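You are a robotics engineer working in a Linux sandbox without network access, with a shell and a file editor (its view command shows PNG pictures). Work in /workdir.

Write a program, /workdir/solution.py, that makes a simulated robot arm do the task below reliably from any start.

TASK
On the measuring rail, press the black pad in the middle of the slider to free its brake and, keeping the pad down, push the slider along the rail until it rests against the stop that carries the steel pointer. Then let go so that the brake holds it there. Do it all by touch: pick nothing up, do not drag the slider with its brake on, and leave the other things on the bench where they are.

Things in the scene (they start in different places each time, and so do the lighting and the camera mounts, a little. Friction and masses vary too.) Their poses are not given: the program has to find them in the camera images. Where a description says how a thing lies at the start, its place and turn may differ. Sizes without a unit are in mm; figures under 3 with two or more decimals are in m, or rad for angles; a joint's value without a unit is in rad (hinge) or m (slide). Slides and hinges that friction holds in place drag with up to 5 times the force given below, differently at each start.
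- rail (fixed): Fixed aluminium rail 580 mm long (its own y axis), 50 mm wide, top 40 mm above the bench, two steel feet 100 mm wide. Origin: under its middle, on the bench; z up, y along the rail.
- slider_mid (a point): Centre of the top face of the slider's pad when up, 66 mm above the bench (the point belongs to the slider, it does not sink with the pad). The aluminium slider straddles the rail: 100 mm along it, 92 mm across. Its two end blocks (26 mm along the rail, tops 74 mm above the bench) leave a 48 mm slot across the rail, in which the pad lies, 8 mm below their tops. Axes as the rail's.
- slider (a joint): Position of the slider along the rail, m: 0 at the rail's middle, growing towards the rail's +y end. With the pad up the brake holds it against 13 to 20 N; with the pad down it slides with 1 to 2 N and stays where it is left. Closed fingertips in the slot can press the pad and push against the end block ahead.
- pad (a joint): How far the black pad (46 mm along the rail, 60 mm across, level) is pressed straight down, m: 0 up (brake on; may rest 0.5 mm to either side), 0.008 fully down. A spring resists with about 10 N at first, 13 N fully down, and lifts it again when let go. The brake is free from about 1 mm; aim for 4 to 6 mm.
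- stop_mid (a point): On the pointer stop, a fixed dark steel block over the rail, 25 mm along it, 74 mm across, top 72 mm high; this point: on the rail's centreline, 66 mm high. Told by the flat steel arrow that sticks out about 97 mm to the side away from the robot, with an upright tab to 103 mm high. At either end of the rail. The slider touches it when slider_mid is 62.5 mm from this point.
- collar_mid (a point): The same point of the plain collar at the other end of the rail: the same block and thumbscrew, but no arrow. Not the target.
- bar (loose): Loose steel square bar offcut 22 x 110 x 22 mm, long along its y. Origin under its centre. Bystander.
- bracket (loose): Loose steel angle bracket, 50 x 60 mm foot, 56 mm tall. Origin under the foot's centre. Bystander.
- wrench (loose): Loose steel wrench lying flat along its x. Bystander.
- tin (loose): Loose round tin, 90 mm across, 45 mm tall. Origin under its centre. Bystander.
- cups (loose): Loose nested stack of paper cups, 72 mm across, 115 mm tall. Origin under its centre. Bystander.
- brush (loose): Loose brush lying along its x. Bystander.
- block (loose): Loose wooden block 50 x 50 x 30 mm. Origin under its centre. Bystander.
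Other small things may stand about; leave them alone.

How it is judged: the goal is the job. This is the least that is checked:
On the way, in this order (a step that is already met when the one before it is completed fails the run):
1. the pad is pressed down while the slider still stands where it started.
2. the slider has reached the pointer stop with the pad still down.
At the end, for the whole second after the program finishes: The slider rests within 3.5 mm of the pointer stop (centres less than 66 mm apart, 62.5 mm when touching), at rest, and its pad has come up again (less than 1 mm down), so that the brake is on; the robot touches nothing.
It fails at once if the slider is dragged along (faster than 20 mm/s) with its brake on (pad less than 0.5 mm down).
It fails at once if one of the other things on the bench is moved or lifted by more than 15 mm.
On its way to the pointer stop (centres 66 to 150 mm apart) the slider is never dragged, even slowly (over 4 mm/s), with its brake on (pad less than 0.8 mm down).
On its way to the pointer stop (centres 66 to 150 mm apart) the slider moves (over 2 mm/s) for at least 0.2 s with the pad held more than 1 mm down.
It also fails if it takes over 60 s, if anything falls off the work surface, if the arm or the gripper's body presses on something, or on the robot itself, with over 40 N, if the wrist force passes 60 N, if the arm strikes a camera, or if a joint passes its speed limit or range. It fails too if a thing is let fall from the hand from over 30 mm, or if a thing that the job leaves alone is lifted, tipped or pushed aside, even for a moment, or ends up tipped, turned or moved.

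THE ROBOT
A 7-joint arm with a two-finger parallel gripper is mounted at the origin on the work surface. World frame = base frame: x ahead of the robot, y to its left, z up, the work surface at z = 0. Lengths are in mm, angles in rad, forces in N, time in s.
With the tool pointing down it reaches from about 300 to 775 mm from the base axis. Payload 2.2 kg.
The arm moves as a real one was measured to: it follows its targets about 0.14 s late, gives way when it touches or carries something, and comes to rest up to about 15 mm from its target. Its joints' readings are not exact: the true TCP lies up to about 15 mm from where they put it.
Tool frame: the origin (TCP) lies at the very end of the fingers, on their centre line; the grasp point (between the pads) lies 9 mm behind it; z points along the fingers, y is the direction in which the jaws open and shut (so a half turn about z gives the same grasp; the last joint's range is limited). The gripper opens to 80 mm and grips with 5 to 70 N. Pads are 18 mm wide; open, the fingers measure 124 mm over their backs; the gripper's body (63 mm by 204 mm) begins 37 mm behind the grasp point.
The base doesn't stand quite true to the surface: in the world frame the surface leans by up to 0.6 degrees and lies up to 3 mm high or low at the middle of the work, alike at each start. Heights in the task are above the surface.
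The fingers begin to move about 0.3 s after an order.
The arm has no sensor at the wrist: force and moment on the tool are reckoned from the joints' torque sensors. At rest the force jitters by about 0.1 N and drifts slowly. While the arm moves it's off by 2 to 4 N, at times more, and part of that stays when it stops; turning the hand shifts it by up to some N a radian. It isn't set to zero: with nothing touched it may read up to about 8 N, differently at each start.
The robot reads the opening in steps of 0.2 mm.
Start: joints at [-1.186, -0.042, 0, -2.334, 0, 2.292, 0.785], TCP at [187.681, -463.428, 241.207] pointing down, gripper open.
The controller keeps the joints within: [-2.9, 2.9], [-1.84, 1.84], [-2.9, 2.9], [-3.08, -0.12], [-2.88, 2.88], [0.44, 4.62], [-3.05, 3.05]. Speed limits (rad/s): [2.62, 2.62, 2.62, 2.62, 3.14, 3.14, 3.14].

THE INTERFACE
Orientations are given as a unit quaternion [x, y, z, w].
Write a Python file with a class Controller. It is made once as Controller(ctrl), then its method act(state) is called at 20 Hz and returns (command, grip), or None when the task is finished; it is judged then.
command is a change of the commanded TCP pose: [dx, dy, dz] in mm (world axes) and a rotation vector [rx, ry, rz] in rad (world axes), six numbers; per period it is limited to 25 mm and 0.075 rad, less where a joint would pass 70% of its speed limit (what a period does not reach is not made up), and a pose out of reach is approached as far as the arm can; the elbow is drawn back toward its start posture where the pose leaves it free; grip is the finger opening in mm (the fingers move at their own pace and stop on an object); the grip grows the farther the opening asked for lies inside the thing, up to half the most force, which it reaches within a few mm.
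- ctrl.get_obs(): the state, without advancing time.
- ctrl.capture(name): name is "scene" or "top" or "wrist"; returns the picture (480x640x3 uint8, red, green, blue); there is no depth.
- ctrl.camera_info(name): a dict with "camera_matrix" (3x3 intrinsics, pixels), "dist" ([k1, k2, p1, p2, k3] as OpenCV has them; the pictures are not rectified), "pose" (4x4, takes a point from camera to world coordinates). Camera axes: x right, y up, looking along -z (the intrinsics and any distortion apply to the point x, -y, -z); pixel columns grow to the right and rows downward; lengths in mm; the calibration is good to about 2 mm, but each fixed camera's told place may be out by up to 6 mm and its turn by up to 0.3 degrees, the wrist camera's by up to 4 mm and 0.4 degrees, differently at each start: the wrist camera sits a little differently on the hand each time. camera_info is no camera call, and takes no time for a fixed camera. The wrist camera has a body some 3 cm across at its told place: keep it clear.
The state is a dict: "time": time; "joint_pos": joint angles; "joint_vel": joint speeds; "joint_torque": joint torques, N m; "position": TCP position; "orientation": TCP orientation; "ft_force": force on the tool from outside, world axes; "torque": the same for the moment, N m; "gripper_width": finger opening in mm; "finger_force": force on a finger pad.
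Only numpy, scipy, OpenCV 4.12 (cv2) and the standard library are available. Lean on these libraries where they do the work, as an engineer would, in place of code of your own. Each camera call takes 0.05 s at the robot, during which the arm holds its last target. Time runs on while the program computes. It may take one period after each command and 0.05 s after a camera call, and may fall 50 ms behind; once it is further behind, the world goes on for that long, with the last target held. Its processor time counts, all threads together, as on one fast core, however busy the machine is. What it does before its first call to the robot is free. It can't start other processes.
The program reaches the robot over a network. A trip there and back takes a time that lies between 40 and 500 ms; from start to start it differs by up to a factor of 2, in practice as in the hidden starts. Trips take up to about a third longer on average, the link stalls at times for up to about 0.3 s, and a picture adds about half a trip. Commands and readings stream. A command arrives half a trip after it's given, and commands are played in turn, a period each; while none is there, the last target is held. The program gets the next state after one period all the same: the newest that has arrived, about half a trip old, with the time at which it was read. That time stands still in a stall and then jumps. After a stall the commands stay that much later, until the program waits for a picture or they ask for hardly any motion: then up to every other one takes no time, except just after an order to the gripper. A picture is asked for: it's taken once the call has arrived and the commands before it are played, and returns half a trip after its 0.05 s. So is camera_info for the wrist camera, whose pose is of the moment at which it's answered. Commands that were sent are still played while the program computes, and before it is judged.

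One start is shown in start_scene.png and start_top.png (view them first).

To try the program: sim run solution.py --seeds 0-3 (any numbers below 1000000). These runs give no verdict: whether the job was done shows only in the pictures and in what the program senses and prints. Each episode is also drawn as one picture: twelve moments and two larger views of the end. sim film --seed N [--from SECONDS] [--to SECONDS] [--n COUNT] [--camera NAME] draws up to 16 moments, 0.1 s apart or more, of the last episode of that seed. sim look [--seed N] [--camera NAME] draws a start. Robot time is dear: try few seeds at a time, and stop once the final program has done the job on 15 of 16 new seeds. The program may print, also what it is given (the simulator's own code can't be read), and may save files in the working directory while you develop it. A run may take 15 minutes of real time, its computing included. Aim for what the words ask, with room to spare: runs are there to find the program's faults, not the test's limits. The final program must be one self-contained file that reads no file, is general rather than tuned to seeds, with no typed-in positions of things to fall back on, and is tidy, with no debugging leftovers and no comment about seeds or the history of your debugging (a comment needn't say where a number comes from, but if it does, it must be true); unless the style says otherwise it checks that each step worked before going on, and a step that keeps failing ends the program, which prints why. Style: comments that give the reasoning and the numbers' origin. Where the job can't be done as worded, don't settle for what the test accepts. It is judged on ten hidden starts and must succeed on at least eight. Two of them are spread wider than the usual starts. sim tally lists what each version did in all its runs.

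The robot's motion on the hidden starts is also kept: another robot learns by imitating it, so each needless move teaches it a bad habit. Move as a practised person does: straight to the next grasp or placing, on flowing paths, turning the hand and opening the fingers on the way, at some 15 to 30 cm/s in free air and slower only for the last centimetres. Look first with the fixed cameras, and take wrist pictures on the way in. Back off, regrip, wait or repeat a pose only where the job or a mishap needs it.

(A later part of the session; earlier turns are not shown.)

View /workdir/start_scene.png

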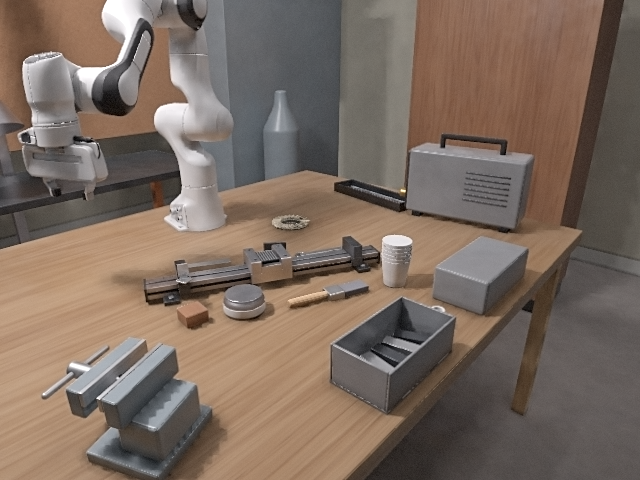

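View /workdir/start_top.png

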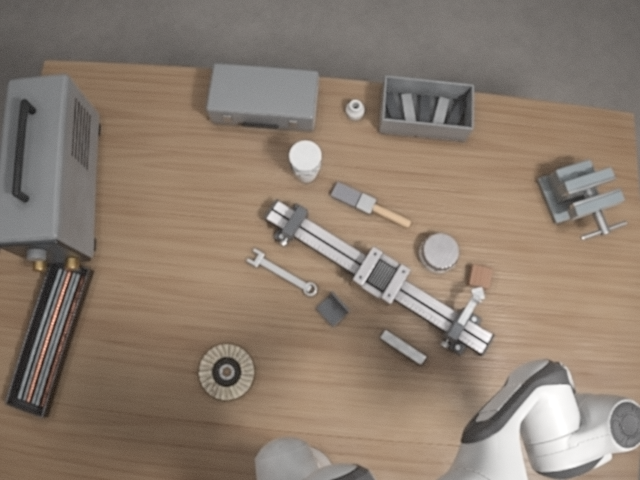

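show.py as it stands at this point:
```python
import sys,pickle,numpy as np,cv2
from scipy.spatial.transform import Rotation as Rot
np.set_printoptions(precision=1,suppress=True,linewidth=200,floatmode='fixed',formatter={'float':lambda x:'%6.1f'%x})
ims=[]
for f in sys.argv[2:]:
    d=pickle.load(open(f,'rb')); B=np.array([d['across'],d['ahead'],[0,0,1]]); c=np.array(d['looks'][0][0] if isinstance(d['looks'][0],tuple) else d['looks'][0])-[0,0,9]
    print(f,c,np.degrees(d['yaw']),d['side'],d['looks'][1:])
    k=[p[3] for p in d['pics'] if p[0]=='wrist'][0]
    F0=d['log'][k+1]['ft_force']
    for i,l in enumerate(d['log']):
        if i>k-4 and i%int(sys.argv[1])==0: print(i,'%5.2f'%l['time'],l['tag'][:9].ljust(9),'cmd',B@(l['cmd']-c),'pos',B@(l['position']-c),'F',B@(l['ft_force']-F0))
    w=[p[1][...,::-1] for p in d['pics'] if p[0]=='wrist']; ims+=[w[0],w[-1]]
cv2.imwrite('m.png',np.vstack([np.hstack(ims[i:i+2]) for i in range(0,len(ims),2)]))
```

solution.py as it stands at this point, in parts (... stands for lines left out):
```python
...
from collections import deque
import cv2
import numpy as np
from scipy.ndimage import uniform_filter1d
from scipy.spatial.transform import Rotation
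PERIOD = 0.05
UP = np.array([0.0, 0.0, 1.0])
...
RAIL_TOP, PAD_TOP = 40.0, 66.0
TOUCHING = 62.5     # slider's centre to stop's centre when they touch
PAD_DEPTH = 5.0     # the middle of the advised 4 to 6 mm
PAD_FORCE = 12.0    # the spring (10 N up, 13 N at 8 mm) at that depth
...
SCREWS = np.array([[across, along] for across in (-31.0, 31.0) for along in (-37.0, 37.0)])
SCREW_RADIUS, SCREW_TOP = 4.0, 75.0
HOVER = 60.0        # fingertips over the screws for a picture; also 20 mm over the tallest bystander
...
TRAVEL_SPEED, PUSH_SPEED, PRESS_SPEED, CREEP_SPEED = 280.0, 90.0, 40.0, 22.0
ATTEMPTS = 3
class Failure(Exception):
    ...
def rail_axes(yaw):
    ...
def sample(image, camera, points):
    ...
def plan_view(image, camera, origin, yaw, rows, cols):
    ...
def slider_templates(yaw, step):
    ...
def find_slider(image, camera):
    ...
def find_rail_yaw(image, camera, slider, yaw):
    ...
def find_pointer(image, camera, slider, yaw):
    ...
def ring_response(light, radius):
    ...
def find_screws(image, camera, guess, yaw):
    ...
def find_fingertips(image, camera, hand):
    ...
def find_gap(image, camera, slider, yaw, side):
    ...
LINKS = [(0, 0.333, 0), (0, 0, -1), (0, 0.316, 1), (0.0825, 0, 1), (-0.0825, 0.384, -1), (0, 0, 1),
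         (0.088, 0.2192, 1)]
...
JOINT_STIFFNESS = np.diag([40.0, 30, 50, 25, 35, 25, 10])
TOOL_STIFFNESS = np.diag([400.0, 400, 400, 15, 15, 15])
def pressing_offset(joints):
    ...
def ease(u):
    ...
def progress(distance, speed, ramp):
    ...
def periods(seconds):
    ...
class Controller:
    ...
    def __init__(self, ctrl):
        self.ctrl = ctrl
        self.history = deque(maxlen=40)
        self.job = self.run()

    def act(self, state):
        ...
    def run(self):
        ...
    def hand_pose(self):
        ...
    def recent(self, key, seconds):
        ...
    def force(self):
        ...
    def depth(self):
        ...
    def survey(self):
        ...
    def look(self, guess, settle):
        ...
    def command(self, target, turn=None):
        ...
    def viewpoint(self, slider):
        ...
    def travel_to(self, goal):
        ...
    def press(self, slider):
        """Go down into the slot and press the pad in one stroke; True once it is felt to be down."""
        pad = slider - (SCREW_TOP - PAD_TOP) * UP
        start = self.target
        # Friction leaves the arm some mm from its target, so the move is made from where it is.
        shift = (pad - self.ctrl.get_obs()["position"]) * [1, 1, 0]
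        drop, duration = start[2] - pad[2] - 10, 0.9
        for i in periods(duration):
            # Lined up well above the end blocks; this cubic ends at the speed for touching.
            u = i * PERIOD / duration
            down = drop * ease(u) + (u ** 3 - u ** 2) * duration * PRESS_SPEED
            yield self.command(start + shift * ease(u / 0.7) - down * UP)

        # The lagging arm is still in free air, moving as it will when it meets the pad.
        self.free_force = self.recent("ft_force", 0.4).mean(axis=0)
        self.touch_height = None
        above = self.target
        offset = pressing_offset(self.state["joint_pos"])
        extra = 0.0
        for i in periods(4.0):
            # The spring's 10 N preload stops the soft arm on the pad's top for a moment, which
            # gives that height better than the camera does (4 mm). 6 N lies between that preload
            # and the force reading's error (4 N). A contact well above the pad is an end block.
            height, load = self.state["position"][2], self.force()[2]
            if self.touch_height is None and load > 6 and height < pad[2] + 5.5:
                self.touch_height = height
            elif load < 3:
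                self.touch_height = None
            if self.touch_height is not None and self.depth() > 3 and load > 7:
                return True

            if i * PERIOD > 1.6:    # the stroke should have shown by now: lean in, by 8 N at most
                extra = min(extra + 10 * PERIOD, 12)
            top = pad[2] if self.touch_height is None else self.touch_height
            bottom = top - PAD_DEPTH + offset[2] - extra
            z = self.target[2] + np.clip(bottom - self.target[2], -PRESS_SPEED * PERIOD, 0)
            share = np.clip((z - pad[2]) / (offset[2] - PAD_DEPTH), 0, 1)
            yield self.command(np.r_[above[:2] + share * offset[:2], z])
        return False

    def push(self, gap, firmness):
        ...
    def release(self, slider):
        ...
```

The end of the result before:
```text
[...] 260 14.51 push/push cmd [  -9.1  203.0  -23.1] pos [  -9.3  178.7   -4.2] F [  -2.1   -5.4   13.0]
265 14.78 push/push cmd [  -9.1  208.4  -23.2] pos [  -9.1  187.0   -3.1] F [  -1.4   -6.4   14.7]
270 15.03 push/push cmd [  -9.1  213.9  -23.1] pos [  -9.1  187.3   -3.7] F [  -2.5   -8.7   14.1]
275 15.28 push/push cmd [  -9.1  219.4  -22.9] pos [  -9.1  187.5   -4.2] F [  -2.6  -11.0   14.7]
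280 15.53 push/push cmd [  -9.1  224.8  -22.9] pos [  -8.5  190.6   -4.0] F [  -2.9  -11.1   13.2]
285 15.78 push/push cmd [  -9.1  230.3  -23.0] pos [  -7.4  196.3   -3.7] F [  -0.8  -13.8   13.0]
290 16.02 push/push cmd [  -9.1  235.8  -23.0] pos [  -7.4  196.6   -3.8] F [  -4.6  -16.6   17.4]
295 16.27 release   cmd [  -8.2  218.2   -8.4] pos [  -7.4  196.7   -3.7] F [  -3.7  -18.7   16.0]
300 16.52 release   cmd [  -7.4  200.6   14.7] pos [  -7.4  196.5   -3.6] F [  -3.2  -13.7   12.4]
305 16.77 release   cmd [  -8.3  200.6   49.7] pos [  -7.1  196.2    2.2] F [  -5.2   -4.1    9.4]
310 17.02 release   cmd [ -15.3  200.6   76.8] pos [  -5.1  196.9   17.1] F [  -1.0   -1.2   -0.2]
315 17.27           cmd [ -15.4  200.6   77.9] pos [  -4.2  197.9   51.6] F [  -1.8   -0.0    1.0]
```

```bash
cd /workdir; python3 - <<'E'
s=open('solution.py').read()
def R(a,b):
    global s
    assert s.count(a)==1,a
    s=s.replace(a,b)
R("""        # Friction leaves the arm some mm from its target, so the move is made from where it is.
        shift = (pad - self.ctrl.get_obs()["position"]) * [1, 1, 0]
""","""        # Friction leaves the arm some mm from its target. The lag it had on its first way in holds
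        # for any way down; the lag after a way up is of the other sign.
        if self.lag is None:
            self.lag = start - self.ctrl.get_obs()["position"]
        shift = (pad + self.lag - start) * [1, 1, 0]
""")
R("        self.history = deque(maxlen=40)\n","        self.history = deque(maxlen=40)\n        self.lag = None\n")
R("""                return True

""","""                return True
            if load > 20:       # the pad yields at 13 N, so this is something rigid
                return False

""")
open('solution.py','w').write(s)
E
mv data/r_* old/; cat solution.py dev.py inj1.py > run_i1.py; sim run run_i1.py --seeds 10; python3 show.py 6 data/r_* | sed -n '5,30p'; sim run solution.py --seeds 1000-1007
```

```text
seed 10: ran (16.32 s)
  peaks (forces smoothed over 0.04 s; joint_speed as a share of its limit): {'wrist_N': 27.87, 'joint_speed': 0.2}
  printed:
    Attempt 1: the pad did not go down, 135 mm to go.
    Pushed 147 mm with the pad 3.7 to 7.3 mm down.
    Done: the slider rests at the pointer stop (gap 0.5 mm).
    /workdir/data/r_316466.pkl
seed 10 drawn, picture: /workdir/pics/film_19_10.png
1 run
78  4.58 press/pre cmd [   3.0   15.1   15.1] pos [  -9.0   16.4   46.4] F [  -1.3    0.5   -0.0]
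84  4.88 press/pre cmd [   3.0   15.1    2.0] pos [  -3.5   19.6   19.0] F [  -2.3    0.8   -1.3]
90  5.18 press/pre cmd [   1.0   16.1  -10.0] pos [  -3.5   17.7    9.6] F [  -6.5    4.8   13.2]
96  5.48 release   cmd [  -0.9   17.4  -14.1] pos [  -3.6   17.7    9.3] F [ -10.1    3.7   21.7]
102  5.77 release   cmd [  -3.3   21.2   16.3] pos [  -3.6   17.7    9.2] F [ -13.0    5.5   25.0]
108  6.08 release   cmd [  -3.6   21.7   48.2] pos [  -3.5   17.7    9.7] F [  -6.1    0.6    4.5]
114  6.38 release   cmd [ -11.5   21.7   76.2] pos [   0.9   20.5   17.5] F [  -1.7   -1.5   -1.4]
120  7.13 look/look cmd [ -11.6   21.7   77.0] pos [  -5.6   20.1   71.3] F [   0.3    0.9   -1.4]
126  7.70 press/pre cmd [  -9.5   18.1   72.9] pos [  -5.9   20.8   70.8] F [  -0.5    0.4   -0.5]
132  7.99 press/pre cmd [  -0.3    1.6   48.3] pos [  -6.4   20.0   70.7] F [  -0.4    0.9   -0.2]
138  8.30 press/pre cmd [   2.5   -3.4   19.7] pos [  -8.2   10.5   57.6] F [   0.4    0.5    1.7]
144  8.60 press/pre cmd [   2.5   -3.4    4.7] pos [  -3.8    2.3   24.9] F [  -1.2    0.4    0.8]
150  8.88 press/pre cmd [   1.0   -2.6   -7.3] pos [  -2.4    2.3    5.8] F [  -1.1    0.8   -0.5]
156  9.20 press/pre cmd [  -1.2   -1.3  -19.3] pos [  -2.0    1.9    1.9] F [  -3.1    4.4    9.3]
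162  9.49 press/pre cmd [  -1.9   -0.9  -23.1] pos [  -2.1    1.9   -0.3] F [  -3.4    2.9    9.0]
168  9.80 push      cmd [  -1.9   12.2  -19.1] pos [  -2.0    1.9   -4.7] F [  -5.9    2.4   12.3]
174 10.10 push      cmd [  -1.9   39.1  -12.9] pos [  -2.0    2.4   -5.2] F [  -8.3   -3.0   12.5]
180 10.40 push      cmd [  -2.0   66.0  -12.4] pos [  -2.0   18.5   -4.2] F [  -8.0   -4.2   12.0]
186 10.70 push      cmd [  -2.1   92.8  -12.0] pos [  -2.0   48.5   -4.1] F [  -7.2   -4.5   11.9]
192 11.00 push      cmd [  -2.3  119.5  -11.6] pos [  -2.1   75.9   -4.3] F [  -7.8   -5.1   11.9]
198 11.30 push      cmd [  -2.4  140.0  -11.3] pos [  -2.1  103.3   -4.4] F [  -6.9   -2.7   11.0]
204 11.60 push      cmd [  -2.5  147.9  -11.1] pos [  -2.2  126.5   -4.2] F [  -6.6   -3.1   11.2]
210 11.90 push      cmd [  -2.5  154.4  -11.0] pos [  -2.2  135.6   -3.8] F [  -7.4   -2.8   11.2]
216 12.19 push      cmd [  -2.6  161.0  -10.9] pos [  -2.2  141.0   -4.0] F [  -6.5   -2.6   11.1]
222 12.49 push      cmd [  -2.6  167.6  -10.9] pos [  -2.2  141.7   -3.5] F [  -5.1   -6.2   11.3]
228 12.79 push      cmd [  -2.6  174.2  -10.9] pos [  -2.1  142.0   -3.2] F [  -5.6  -10.3   11.3]
seed 1000: ran (11.51 s)
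  peaks (forces smoothed over 0.04 s; joint_speed as a share of its limit): {'wrist_N': 21.59, 'joint_speed': 0.16}
  printed:
    Pushed 166 mm with the pad 4.0 to 8.4 mm down.
    Done: the slider rests at the pointer stop (gap 0.5 mm).
seed 1001: ran (11.13 s)
  peaks (forces smoothed over 0.04 s; joint_speed as a share of its limit): {'wrist_N': 18.74, 'joint_speed': 0.22}
  printed:
    Pushed 137 mm with the pad 3.4 to 8.1 mm down.
    Done: the slider rests at the pointer stop (gap 0.5 mm).
seed 1002: ran (11.84 s)
  peaks (forces smoothed over 0.04 s; joint_speed as a share of its limit): {'wrist_N': 18.87, 'joint_speed': 0.23}
  printed:
    Pushed 101 mm with the pad 3.1 to 7.5 mm down.
    Done: the slider rests at the pointer stop (gap 0.0 mm).
seed 1003: ran (11.61 s)
  peaks (forces smoothed over 0.04 s; joint_speed as a share of its limit): {'wrist_N': 22.03, 'joint_speed': 0.19}
  printed:
    Pushed 164 mm with the pad 3.4 to 8.2 mm down.
    Done: the slider rests at the pointer stop (gap 0.5 mm).
seed 1004: ran (11.83 s)
  peaks (forces smoothed over 0.04 s; joint_speed as a share of its limit): {'wrist_N': 17.27, 'joint_speed': 0.17}
  printed:
    Pushed 162 mm with the pad 3.7 to 6.5 mm down.
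    Done: the slider rests at the pointer stop (gap 0.0 mm).
seed 1005: ran (11.58 s)
  peaks (forces smoothed over 0.04 s; joint_speed as a share of its limit): {'wrist_N': 21.32, 'joint_speed': 0.2}
  printed:
    Pushed 170 mm with the pad 3.9 to 7.5 mm down.
    Done: the slider rests at the pointer stop (gap 1.0 mm).
seed 1006: ran (11.12 s)
  peaks (forces smoothed over 0.04 s; joint_speed as a share of its limit): {'wrist_N': 21.23, 'joint_speed': 0.18}
  printed:
    Pushed 140 mm with the pad 3.1 to 8.6 mm down.
    Done: the slider rests at the pointer stop (gap 0.5 mm).
seed 1007: ran (11.81 s)
  peaks (forces smoothed over 0.04 s; joint_speed as a share of its limit): {'wrist_N': 21.13, 'joint_speed': 0.2}
  printed:
    Pushed 159 mm with the pad 3.2 to 6.6 mm down.
    Done: the slider rests at the pointer stop (gap 0.5 mm).
seed 1000 drawn, picture: /workdir/pics/film_27_1000.png
seed 1001 drawn, picture: /workdir/pics/film_27_1001.png
seed 1002 drawn, picture: /workdir/pics/film_27_1002.png
seed 1003 drawn, picture: /workdir/pics/film_27_1003.png
seed 1004 drawn, picture: /workdir/pics/film_27_1004.png
seed 1005 drawn, picture: /workdir/pics/film_27_1005.png
seed 1006 drawn, picture: /workdir/pics/film_27_1006.png
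seed 1007 drawn, picture: /workdir/pics/film_27_1007.png
8 run
```

```bash
cd /workdir; sim run solution.py --seeds 1008-1015 | grep -v drawn; python3 -c "
import cv2,glob,numpy as np
ims=[cv2.imread(glob.glob('pics/film_*_%d.png'%s)[0])[675:] for s in range(1000,1016)]
ims=[cv2.resize(i,None,fx=.55,fy=.55,interpolation=cv2.INTER_AREA) for i in ims]+[0,0]
ims[16]=ims[17]=ims[0]*0
cv2.imwrite('m.png',np.vstack([np.hstack(ims[i:i+3]) for i in range(0,18,3)]))"; sim film --seed 1006 --from 2.5 --to 11 --n 16 --camera wrist; sim tally; cat solution.py | sed -n '190,470p'
```

View /workdir/m.png

```text
seed 1008: ran (11.21 s)
  peaks (forces smoothed over 0.04 s; joint_speed as a share of its limit): {'wrist_N': 18.64, 'joint_speed': 0.19}
  printed:
    Pushed 130 mm with the pad 3.6 to 6.3 mm down.
    Done: the slider rests at the pointer stop (gap 0.0 mm).
seed 1009: ran (11.8 s)
  peaks (forces smoothed over 0.04 s; joint_speed as a share of its limit): {'wrist_N': 21.41, 'joint_speed': 0.2}
  printed:
    Pushed 169 mm with the pad 4.0 to 7.9 mm down.
    Done: the slider rests at the pointer stop (gap 0.0 mm).
seed 1010: ran (11.47 s)
  peaks (forces smoothed over 0.04 s; joint_speed as a share of its limit): {'wrist_N': 21.98, 'joint_speed': 0.2}
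  printed:
    Pushed 112 mm with the pad 4.0 to 7.5 mm down.
    Done: the slider rests at the pointer stop (gap 0.5 mm).
seed 1011: ran (11.53 s)
  peaks (forces smoothed over 0.04 s; joint_speed as a share of its limit): {'wrist_N': 17.44, 'joint_speed': 0.2}
  printed:
    Pushed 122 mm with the pad 3.2 to 6.4 mm down.
    Done: the slider rests at the pointer stop (gap 0.0 mm).
seed 1012: ran (11.67 s)
  peaks (forces smoothed over 0.04 s; joint_speed as a share of its limit): {'wrist_N': 18.04, 'joint_speed': 0.22}
  printed:
    Pushed 139 mm with the pad 3.3 to 6.1 mm down.
    Done: the slider rests at the pointer stop (gap 0.0 mm).
seed 1013: ran (12.11 s)
  peaks (forces smoothed over 0.04 s; joint_speed as a share of its limit): {'wrist_N': 17.98, 'joint_speed': 0.18}
  printed:
    Pushed 161 mm with the pad 4.7 to 7.4 mm down.
    Done: the slider rests at the pointer stop (gap 0.5 mm).
seed 1014: ran (11.45 s)
  peaks (forces smoothed over 0.04 s; joint_speed as a share of its limit): {'wrist_N': 18.02, 'joint_speed': 0.19}
  printed:
    Pushed 125 mm with the pad 3.2 to 7.0 mm down.
    Done: the slider rests at the pointer stop (gap 0.0 mm).
seed 1015: ran (11.37 s)
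  peaks (forces smoothed over 0.04 s; joint_speed as a share of its limit): {'wrist_N': 21.78, 'joint_speed': 0.18}
  printed:
    Pushed 172 mm with the pad 3.8 to 8.0 mm down.
    Done: the slider rests at the pointer stop (gap 0.0 mm).
8 run
picture: /workdir/pics/part_0_1006.png
version 1, probe.py: 2 runs, on seeds 0-1; peak wrist force 0 N, highest fall 0 mm, largest shift of a thing to be left alone 0 mm
version 2, exp1.py: 1 runs, on seeds 1; peak wrist force 40 N, highest fall 0 mm, largest shift of a thing to be left alone 0 mm
version 3, run_dev.py: 3 runs, on seeds 1-3; peak wrist force 22 N, highest fall 0 mm, largest shift of a thing to be left alone 0 mm
version 4, run_dev.py: 4 runs, on seeds 4-7; peak wrist force 23 N, highest fall 0 mm, largest shift of a thing to be left alone 0 mm
version 5, run_dev.py: 6 runs, on seeds 4-9; peak wrist force 23 N, highest fall 0 mm, largest shift of a thing to be left alone 0 mm
version 6, run_i1.py: 1 runs, on seeds 10; peak wrist force 41 N, highest fall 0 mm, largest shift of a thing to be left alone 0 mm
version 7, run_i2.py: 1 runs, on seeds 11; peak wrist force 24 N, highest fall 0 mm, largest shift of a thing to be left alone 0 mm
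version 8, run_i1.py: 1 runs, on seeds 10; peak wrist force 28 N, highest fall 0 mm, largest shift of a thing to be left alone 0 mm
version 9, solution.py as it stands: 16 runs, on seeds 1000-1015; peak wrist force 22 N, highest fall 0 mm, largest shift of a thing to be left alone 0 mm
    ys, zs = np.arange(-22, 22.1, 0.25), np.arange(-15, -3, 0.5)
    face = np.stack(np.broadcast_arrays(9.0, ys, zs[:, None]), axis=-1)
    light, _ = sample(image, camera, hand[:3, 3] + face @ hand[:3, :3].T)
    slope = np.median(np.gradient(cv2.GaussianBlur(np.log(light + 10), None, 1.5), axis=1), axis=0)
    falling, rising = np.maximum(-slope, 0), np.maximum(slope, 0)
    _, offset = max((falling[i - half] * rising[i + half], ys[i])
                    for i in np.flatnonzero(np.abs(ys) <= 6) for half in range(33, 42))
    return offset


def find_gap(image, camera, slider, yaw, side):
    """The gap (up to 30 mm) between slider and pointer stop in a wrist picture.

    The stop's own face is dark and in shade, so the gap is read off the arrow's head, which is
    centred on the stop and level with the screws. Measured in such pictures, it is a grey diamond
    with its middle 79 mm from the rail's and its corners 18 mm from that.
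    """
    step = 0.5
    rows, cols = np.arange(-6, 18, step), np.arange(-22, 22 + step, step)
    head = (np.abs(rows[:, None]) + np.abs(cols) > 18).astype(np.float32)
    beyond = np.arange(-30, 52, step)
    _, wood = plan_view(image, camera, slider, yaw, 79 + np.arange(-9, 21, step),
                        side * (TOUCHING + beyond))
    _, score, _, (col, _) = cv2.minMaxLoc(cv2.matchTemplate(wood, head, cv2.TM_CCOEFF_NORMED))
    if score < 0.6:
        raise Failure(f"the pointer is not in the wrist picture (best match {score:.2f})")
    return beyond[col + len(cols) // 2]


# ---------------------------------------------------------------- the arm

# The Franka arm's link table (modified Denavit-Hartenberg: a and d in m, alpha in quarter turns).
# The last d reaches to the TCP that this robot reports.
LINKS = [(0, 0.333, 0), (0, 0, -1), (0, 0.316, 1), (0.0825, 0, 1), (-0.0825, 0.384, -1), (0, 0, 1),
         (0.088, 0.2192, 1)]
# Springs on joints and tool that roughly reproduce the forces measured when this arm is blocked:
# some 0.6 N/mm downwards and 0.5 N/mm sideways.
JOINT_STIFFNESS = np.diag([40.0, 30, 50, 25, 35, 25, 10])
TOOL_STIFFNESS = np.diag([400.0, 400, 400, 15, 15, 15])


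def pressing_offset(joints):
    """Where the target must lie from the TCP for it to press PAD_FORCE straight down.

    A target straight below would also shove outwards, and so move the slider once it is free.
    """
    frame, frames = np.eye(4), []
    for (a, d, alpha), angle in zip(LINKS, joints):
        link = np.eye(4)
        link[:3, :3] = Rotation.from_euler("XZ", [alpha * np.pi / 2, angle]).as_matrix()
        link[:3, 3] = [a, 0, 0] + d * link[:3, 2]
        frame = frame @ link
        frames.append(frame)
    jac = np.array([np.r_[np.cross(f[:3, 2], frame[:3, 3] - f[:3, 3]), f[:3, 2]] for f in frames]).T
    stiffness = JOINT_STIFFNESS + jac.T @ TOOL_STIFFNESS @ jac
    return 1000 * jac[:3] @ np.linalg.solve(stiffness, jac[:3].T @ (-PAD_FORCE * UP))


def ease(u):
    """A smooth step from 0 to 1."""
    u = np.clip(u, 0, 1)
    return u * u * (3 - 2 * u)


def progress(distance, speed, ramp):
    """Shares of a move done, one a period: steady at speed, with smooth ramps of ramp seconds."""
    duration = max(distance / speed, ramp) + ramp
    times = np.arange(PERIOD / 2, duration, PERIOD)
    pace = ease(times / ramp) * ease((duration - times) / ramp)
    return np.cumsum(pace) / pace.sum()


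def periods(seconds):
    return range(1, round(seconds / PERIOD) + 1)


class Controller:
    """The job is a generator that yields one command a period; act() keeps self.state fresh.

    Network and arm together show the effect of a command about 0.5 s late. Moves are therefore
    planned ahead from the pictures, and feedback only trims them and confirms each step.
    """

    def __init__(self, ctrl):
        self.ctrl = ctrl
        self.history = deque(maxlen=40)
        self.lag = None
        self.job = self.run()

    def act(self, state):
        self.state = state
        if not self.history or state["time"] > self.history[-1]["time"]:
            self.history.append(state)
        try:
            return next(self.job), 0.0      # the fingers shut on the way in and stay shut
        except StopIteration:
            return None
        except Failure as failure:
            print(f"Gave up: {failure}.")
            return None

    def run(self):
        self.target = self.state["position"].copy()
        self.turn = Rotation.from_quat(self.state["orientation"])
        slider, to_stop = self.survey()
        self.side = np.sign(to_stop)
        self.ahead = self.side * self.along
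        gap = abs(to_stop) - TOUCHING
        yield from self.travel_to(self.viewpoint(slider))

        for attempt in range(ATTEMPTS):
            slider, _, _ = yield from self.look(slider, settle=True)
            before = slider
            if (yield from self.press(slider)):
                moved = yield from self.push(gap, firmness=attempt)
                slider = slider + moved * self.ahead
                problem = "the slider stopped short of the pointer stop"
            else:
                problem = "the pad did not go down"
            yield from self.release(slider)

            slider, yaw, picture = yield from self.look(slider, settle=False)
            gap -= (slider - before) @ self.ahead
            if gap < 25:    # near enough for the pointer to be in the picture too
                gap = find_gap(*picture, slider, yaw, self.side)
            if gap < 2:     # 3.5 mm is allowed, and the picture is good to about 1 mm
                print(f"Done: the slider rests at the pointer stop (gap {gap:.1f} mm).")
                return
            print(f"Attempt {attempt + 1}: {problem}, {gap:.0f} mm to go.")
        raise Failure(f"{problem} in the last of {ATTEMPTS} attempts")

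    # ------------------------------------------------------------ sensing

    def hand_pose(self):
        state = self.ctrl.get_obs()
        pose = np.eye(4)
        pose[:3, :3] = Rotation.from_quat(state["orientation"]).as_matrix()
        pose[:3, 3] = state["position"]
        return pose

    def recent(self, key, seconds):
        """The readings that span at least the last so many seconds."""
        times = np.array([s["time"] for s in self.history])
        first = max(np.searchsorted(times, times[-1] - seconds, side="right") - 1, 0)
        return np.array([s[key] for s in self.history])[first:]

    def force(self):
        """The force on the fingertips, less what was read in free air; lightly smoothed."""
        return self.recent("ft_force", 0.04).mean(axis=0) - self.free_force

    def depth(self):
        """How far the fingertips are below the height at which they met the pad."""
        return self.touch_height - self.state["position"][2]

    def survey(self):
        """The slider's place and the signed distance from it to the stop, by the top camera."""
        # The wrist camera's place on the hand is asked for now, to keep the later pauses short.
        self.wrist = self.ctrl.camera_info("wrist")
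        self.mount = np.linalg.inv(self.hand_pose()) @ self.wrist["pose"]
        camera = self.ctrl.camera_info("top")
        for tries_left in reversed(range(ATTEMPTS)):
            image = self.ctrl.capture("top")
            try:
                slider, yaw = find_slider(image, camera)
                self.yaw = find_rail_yaw(image, camera, slider, yaw)
                self.across, self.along = rail_axes(self.yaw)
                return slider, find_pointer(image, camera, slider, self.yaw)
            except Failure:
                if not tries_left:
                    raise

    def look(self, guess, settle):
        """The slider's centre and yaw as the arm reckons them, and the wrist picture used.

        To aim by the result, the arm must have settled: its pose is read just after the picture.
        """
        for tries_left in reversed(range(ATTEMPTS)):
            for _ in periods(0.25 if settle else 0):
                yield self.command(self.target)
            image = self.ctrl.capture("wrist")
            hand = self.hand_pose()
            camera = dict(self.wrist, pose=hand @ self.mount)
            camera["pose"][:3, 3] -= find_fingertips(image, camera, hand) * hand[:3, 1]
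            try:
                return *find_screws(image, camera, guess, self.yaw), (image, camera)
            except Failure:
                if not tries_left:
                    raise
            # From higher and further back the fingers hide less, and glints fall elsewhere.
            yield from self.travel_to(self.target + 20 * UP - 10 * self.across)

    # ------------------------------------------------------------ moving

    def command(self, target, turn=None):
        """The command that takes the arm's target to the given place and orientation."""
        turn = self.turn if turn is None else turn
        change = np.r_[target - self.target, (turn * self.turn.inv()).as_rotvec()]
        self.target, self.turn = target, turn
        return change

    def viewpoint(self, slider):
        """Above the slider and a little short of it, so that the fingers hide no screw."""
        return slider + HOVER * UP - 8 * self.across

    def travel_to(self, goal):
        """Go straight to goal, turning the jaws along the rail on the way.

        Turned so, the 204 mm gripper body lies over the rail, clear of the bystanders and the
        pointer's tab, and the last joint stays near the middle of its range.
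        """
        start, first = self.target, self.turn
        swing = (Rotation.from_matrix(np.c_[self.across, -self.along, -UP]) * first.inv()).as_rotvec()
        for u in progress(np.linalg.norm(goal - start), TRAVEL_SPEED, 0.6):
            turn = Rotation.from_rotvec(ease(u / 0.95) * swing) * first
            yield self.command(start + u * (goal - start), turn)

    def press(self, slider):
        """Go down into the slot and press the pad in one stroke; True once it is felt to be down."""
        pad = slider - (SCREW_TOP - PAD_TOP) * UP
        start = self.target
        # Friction leaves the arm some mm from its target. The lag it had on its first way in holds
        # for any way down; the lag after a way up is of the other sign.
        if self.lag is None:
            self.lag = start - self.ctrl.get_obs()["position"]
        shift = (pad + self.lag - start) * [1, 1, 0]
        drop, duration = start[2] - pad[2] - 10, 0.9
        for i in periods(duration):
            # Lined up well above the end blocks; this cubic ends at the speed for touching.
            u = i * PERIOD / duration
            down = drop * ease(u) + (u ** 3 - u ** 2) * duration * PRESS_SPEED
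            yield self.command(start + shift * ease(u / 0.7) - down * UP)

        # The lagging arm is still in free air, moving as it will when it meets the pad.
        self.free_force = self.recent("ft_force", 0.4).mean(axis=0)
        self.touch_height = None
        above = self.target
        offset = pressing_offset(self.state["joint_pos"])
        extra = 0.0
        for i in periods(4.0):
            # The spring's 10 N preload stops the soft arm on the pad's top for a moment, which
            # gives that height better than the camera does (4 mm). 6 N lies between that preload
            # and the force reading's error (4 N). A contact well above the pad is an end block.
            height, load = self.state["position"][2], self.force()[2]
            if self.touch_height is None and load > 6 and height < pad[2] + 5.5:
                self.touch_height = height
            elif load < 3:
                self.touch_height = None
            if self.touch_height is not None and self.depth() > 3 and load > 7:
                return True
            if load > 20:       # the pad yields at 13 N, so this is something rigid
                return False

            if i * PERIOD > 1.6:    # the stroke should have shown by now: lean in, by 8 N at most
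                extra = min(extra + 10 * PERIOD, 12)
            top = pad[2] if self.touch_height is None else self.touch_height
            bottom = top - PAD_DEPTH + offset[2] - extra
            z = self.target[2] + np.clip(bottom - self.target[2], -PRESS_SPEED * PERIOD, 0)
            share = np.clip((z - pad[2]) / (offset[2] - PAD_DEPTH), 0, 1)
            yield self.command(np.r_[above[:2] + share * offset[:2], z])
        return False

    def push(self, gap, firmness):
        """Carry the slider on, pad down, until it is blocked about gap mm ahead; returns how far.

        The fingertips carry it by friction, or else by the end block 9 mm ahead of them. Each
        step of firmness asks for 4 N more before a standstill is believed.
        """
        origin = self.state["position"]
        start = self.target - pressing_offset(self.state["joint_pos"])
        sent = speed = trim = 0.0
        depths = []
        for _ in periods(10.0):
            moved = (self.state["position"] - origin) @ self.ahead
            still = np.ptp(self.recent("position", 0.25) @ self.ahead) < 0.5
            depths.append(self.depth())
            # The slider's drag is 10 N at most, or 20 mm of lead. If it stands still against
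            # more than that, and the target is past the stop as seen, it is at the stop.
            if still and sent > gap + 10 and sent - moved > 28 + 8 * firmness:
                break
            if -self.force() @ self.ahead > 22 or sent > gap + 60:
                break       # jammed, or no stop where one was seen: let go and look
```

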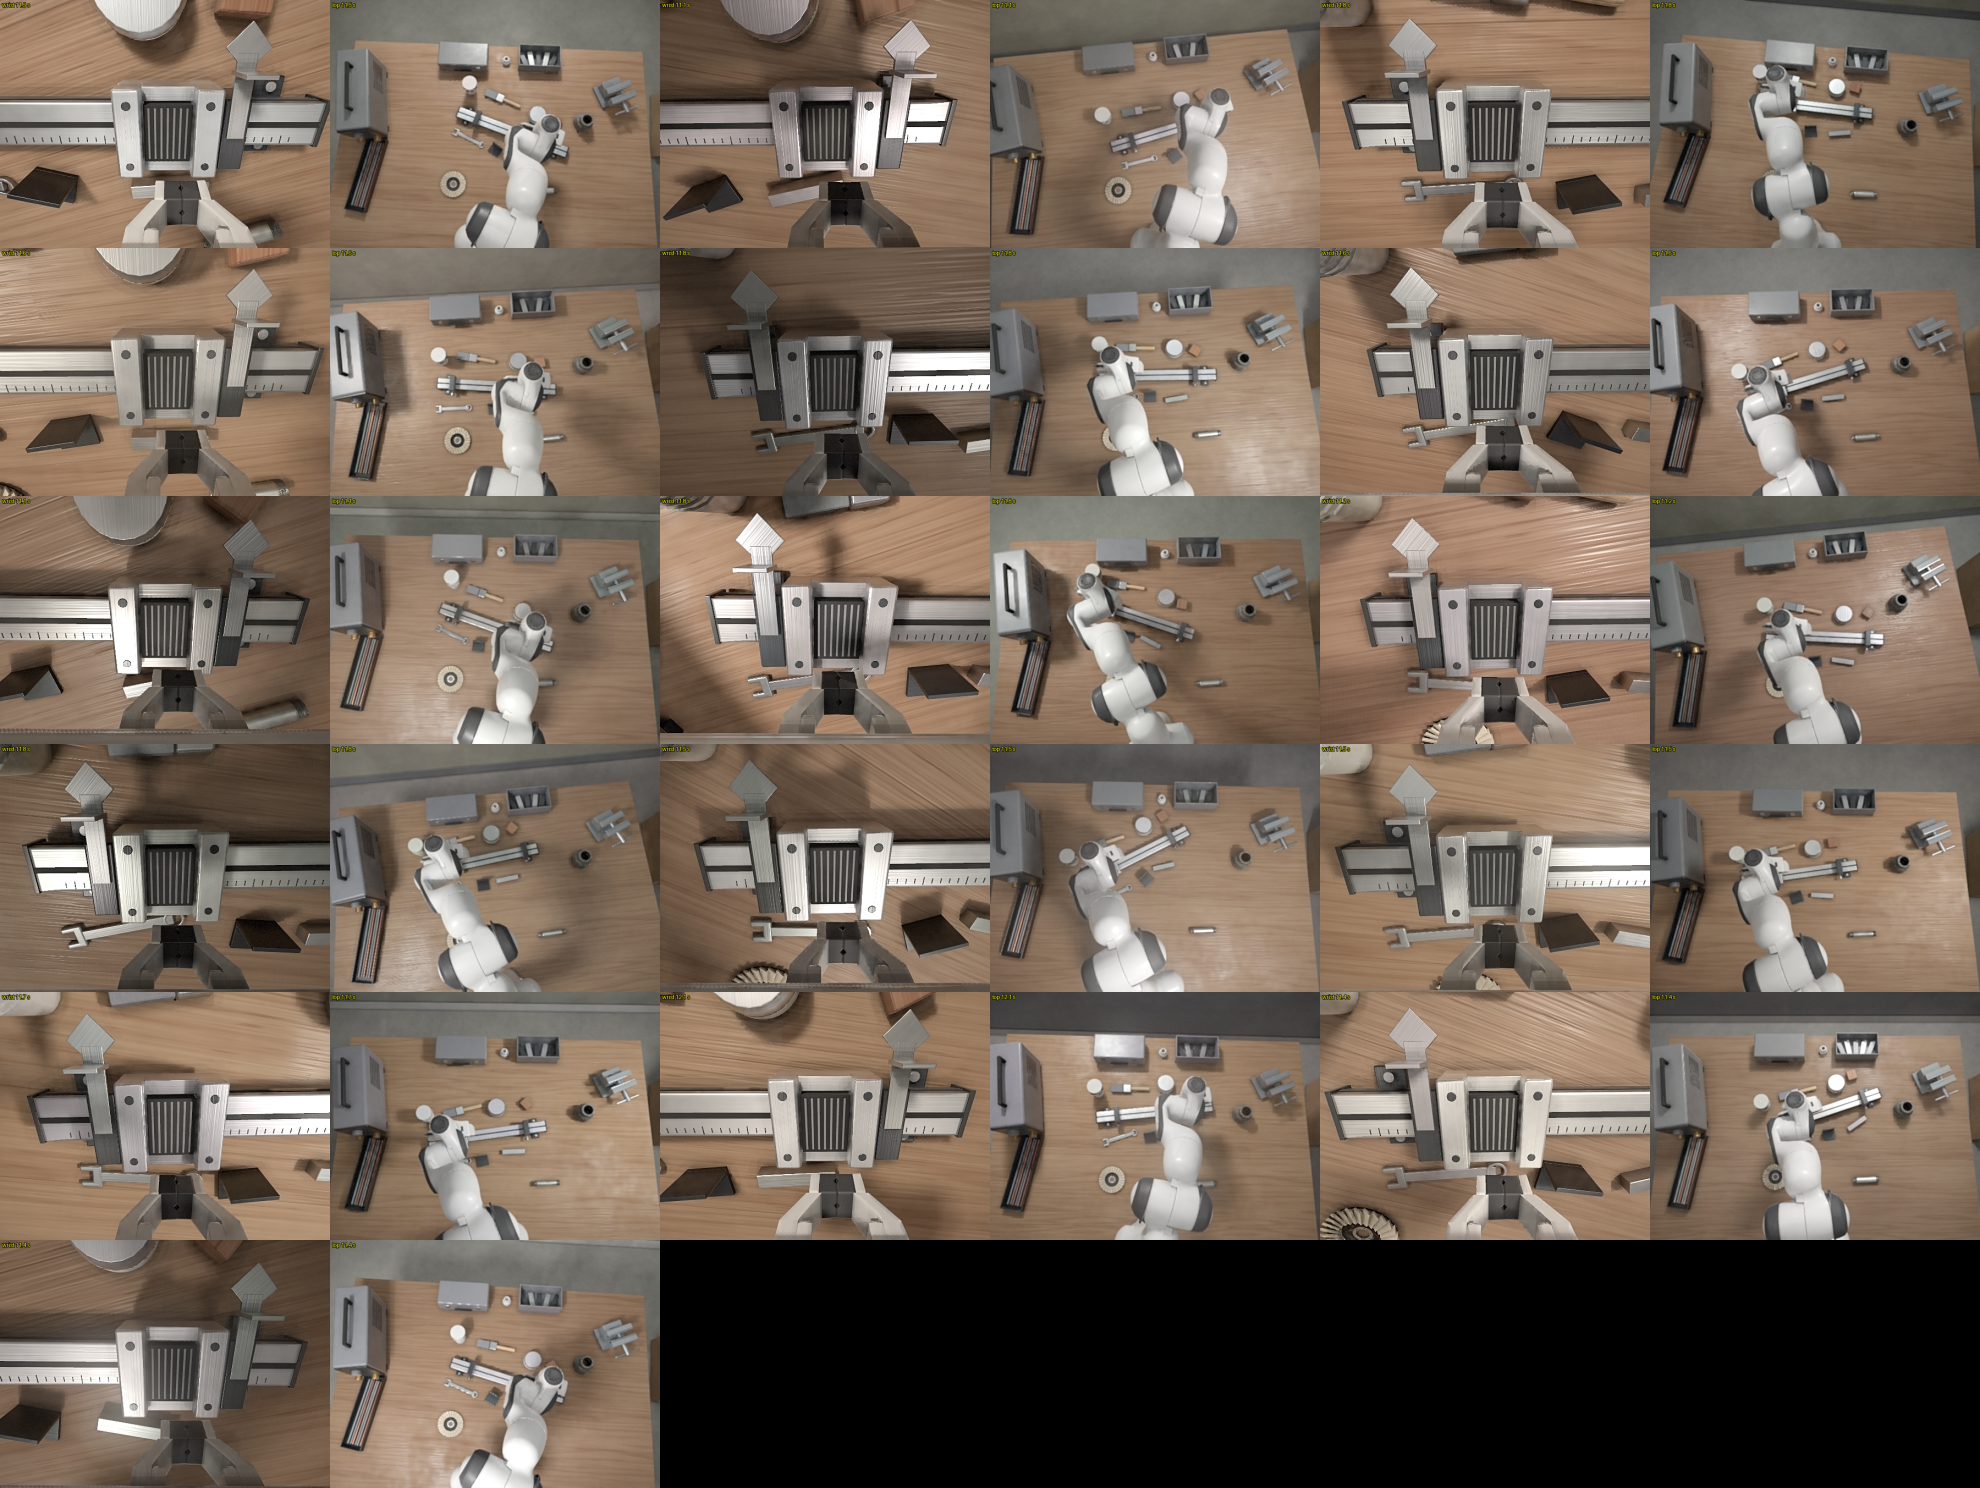

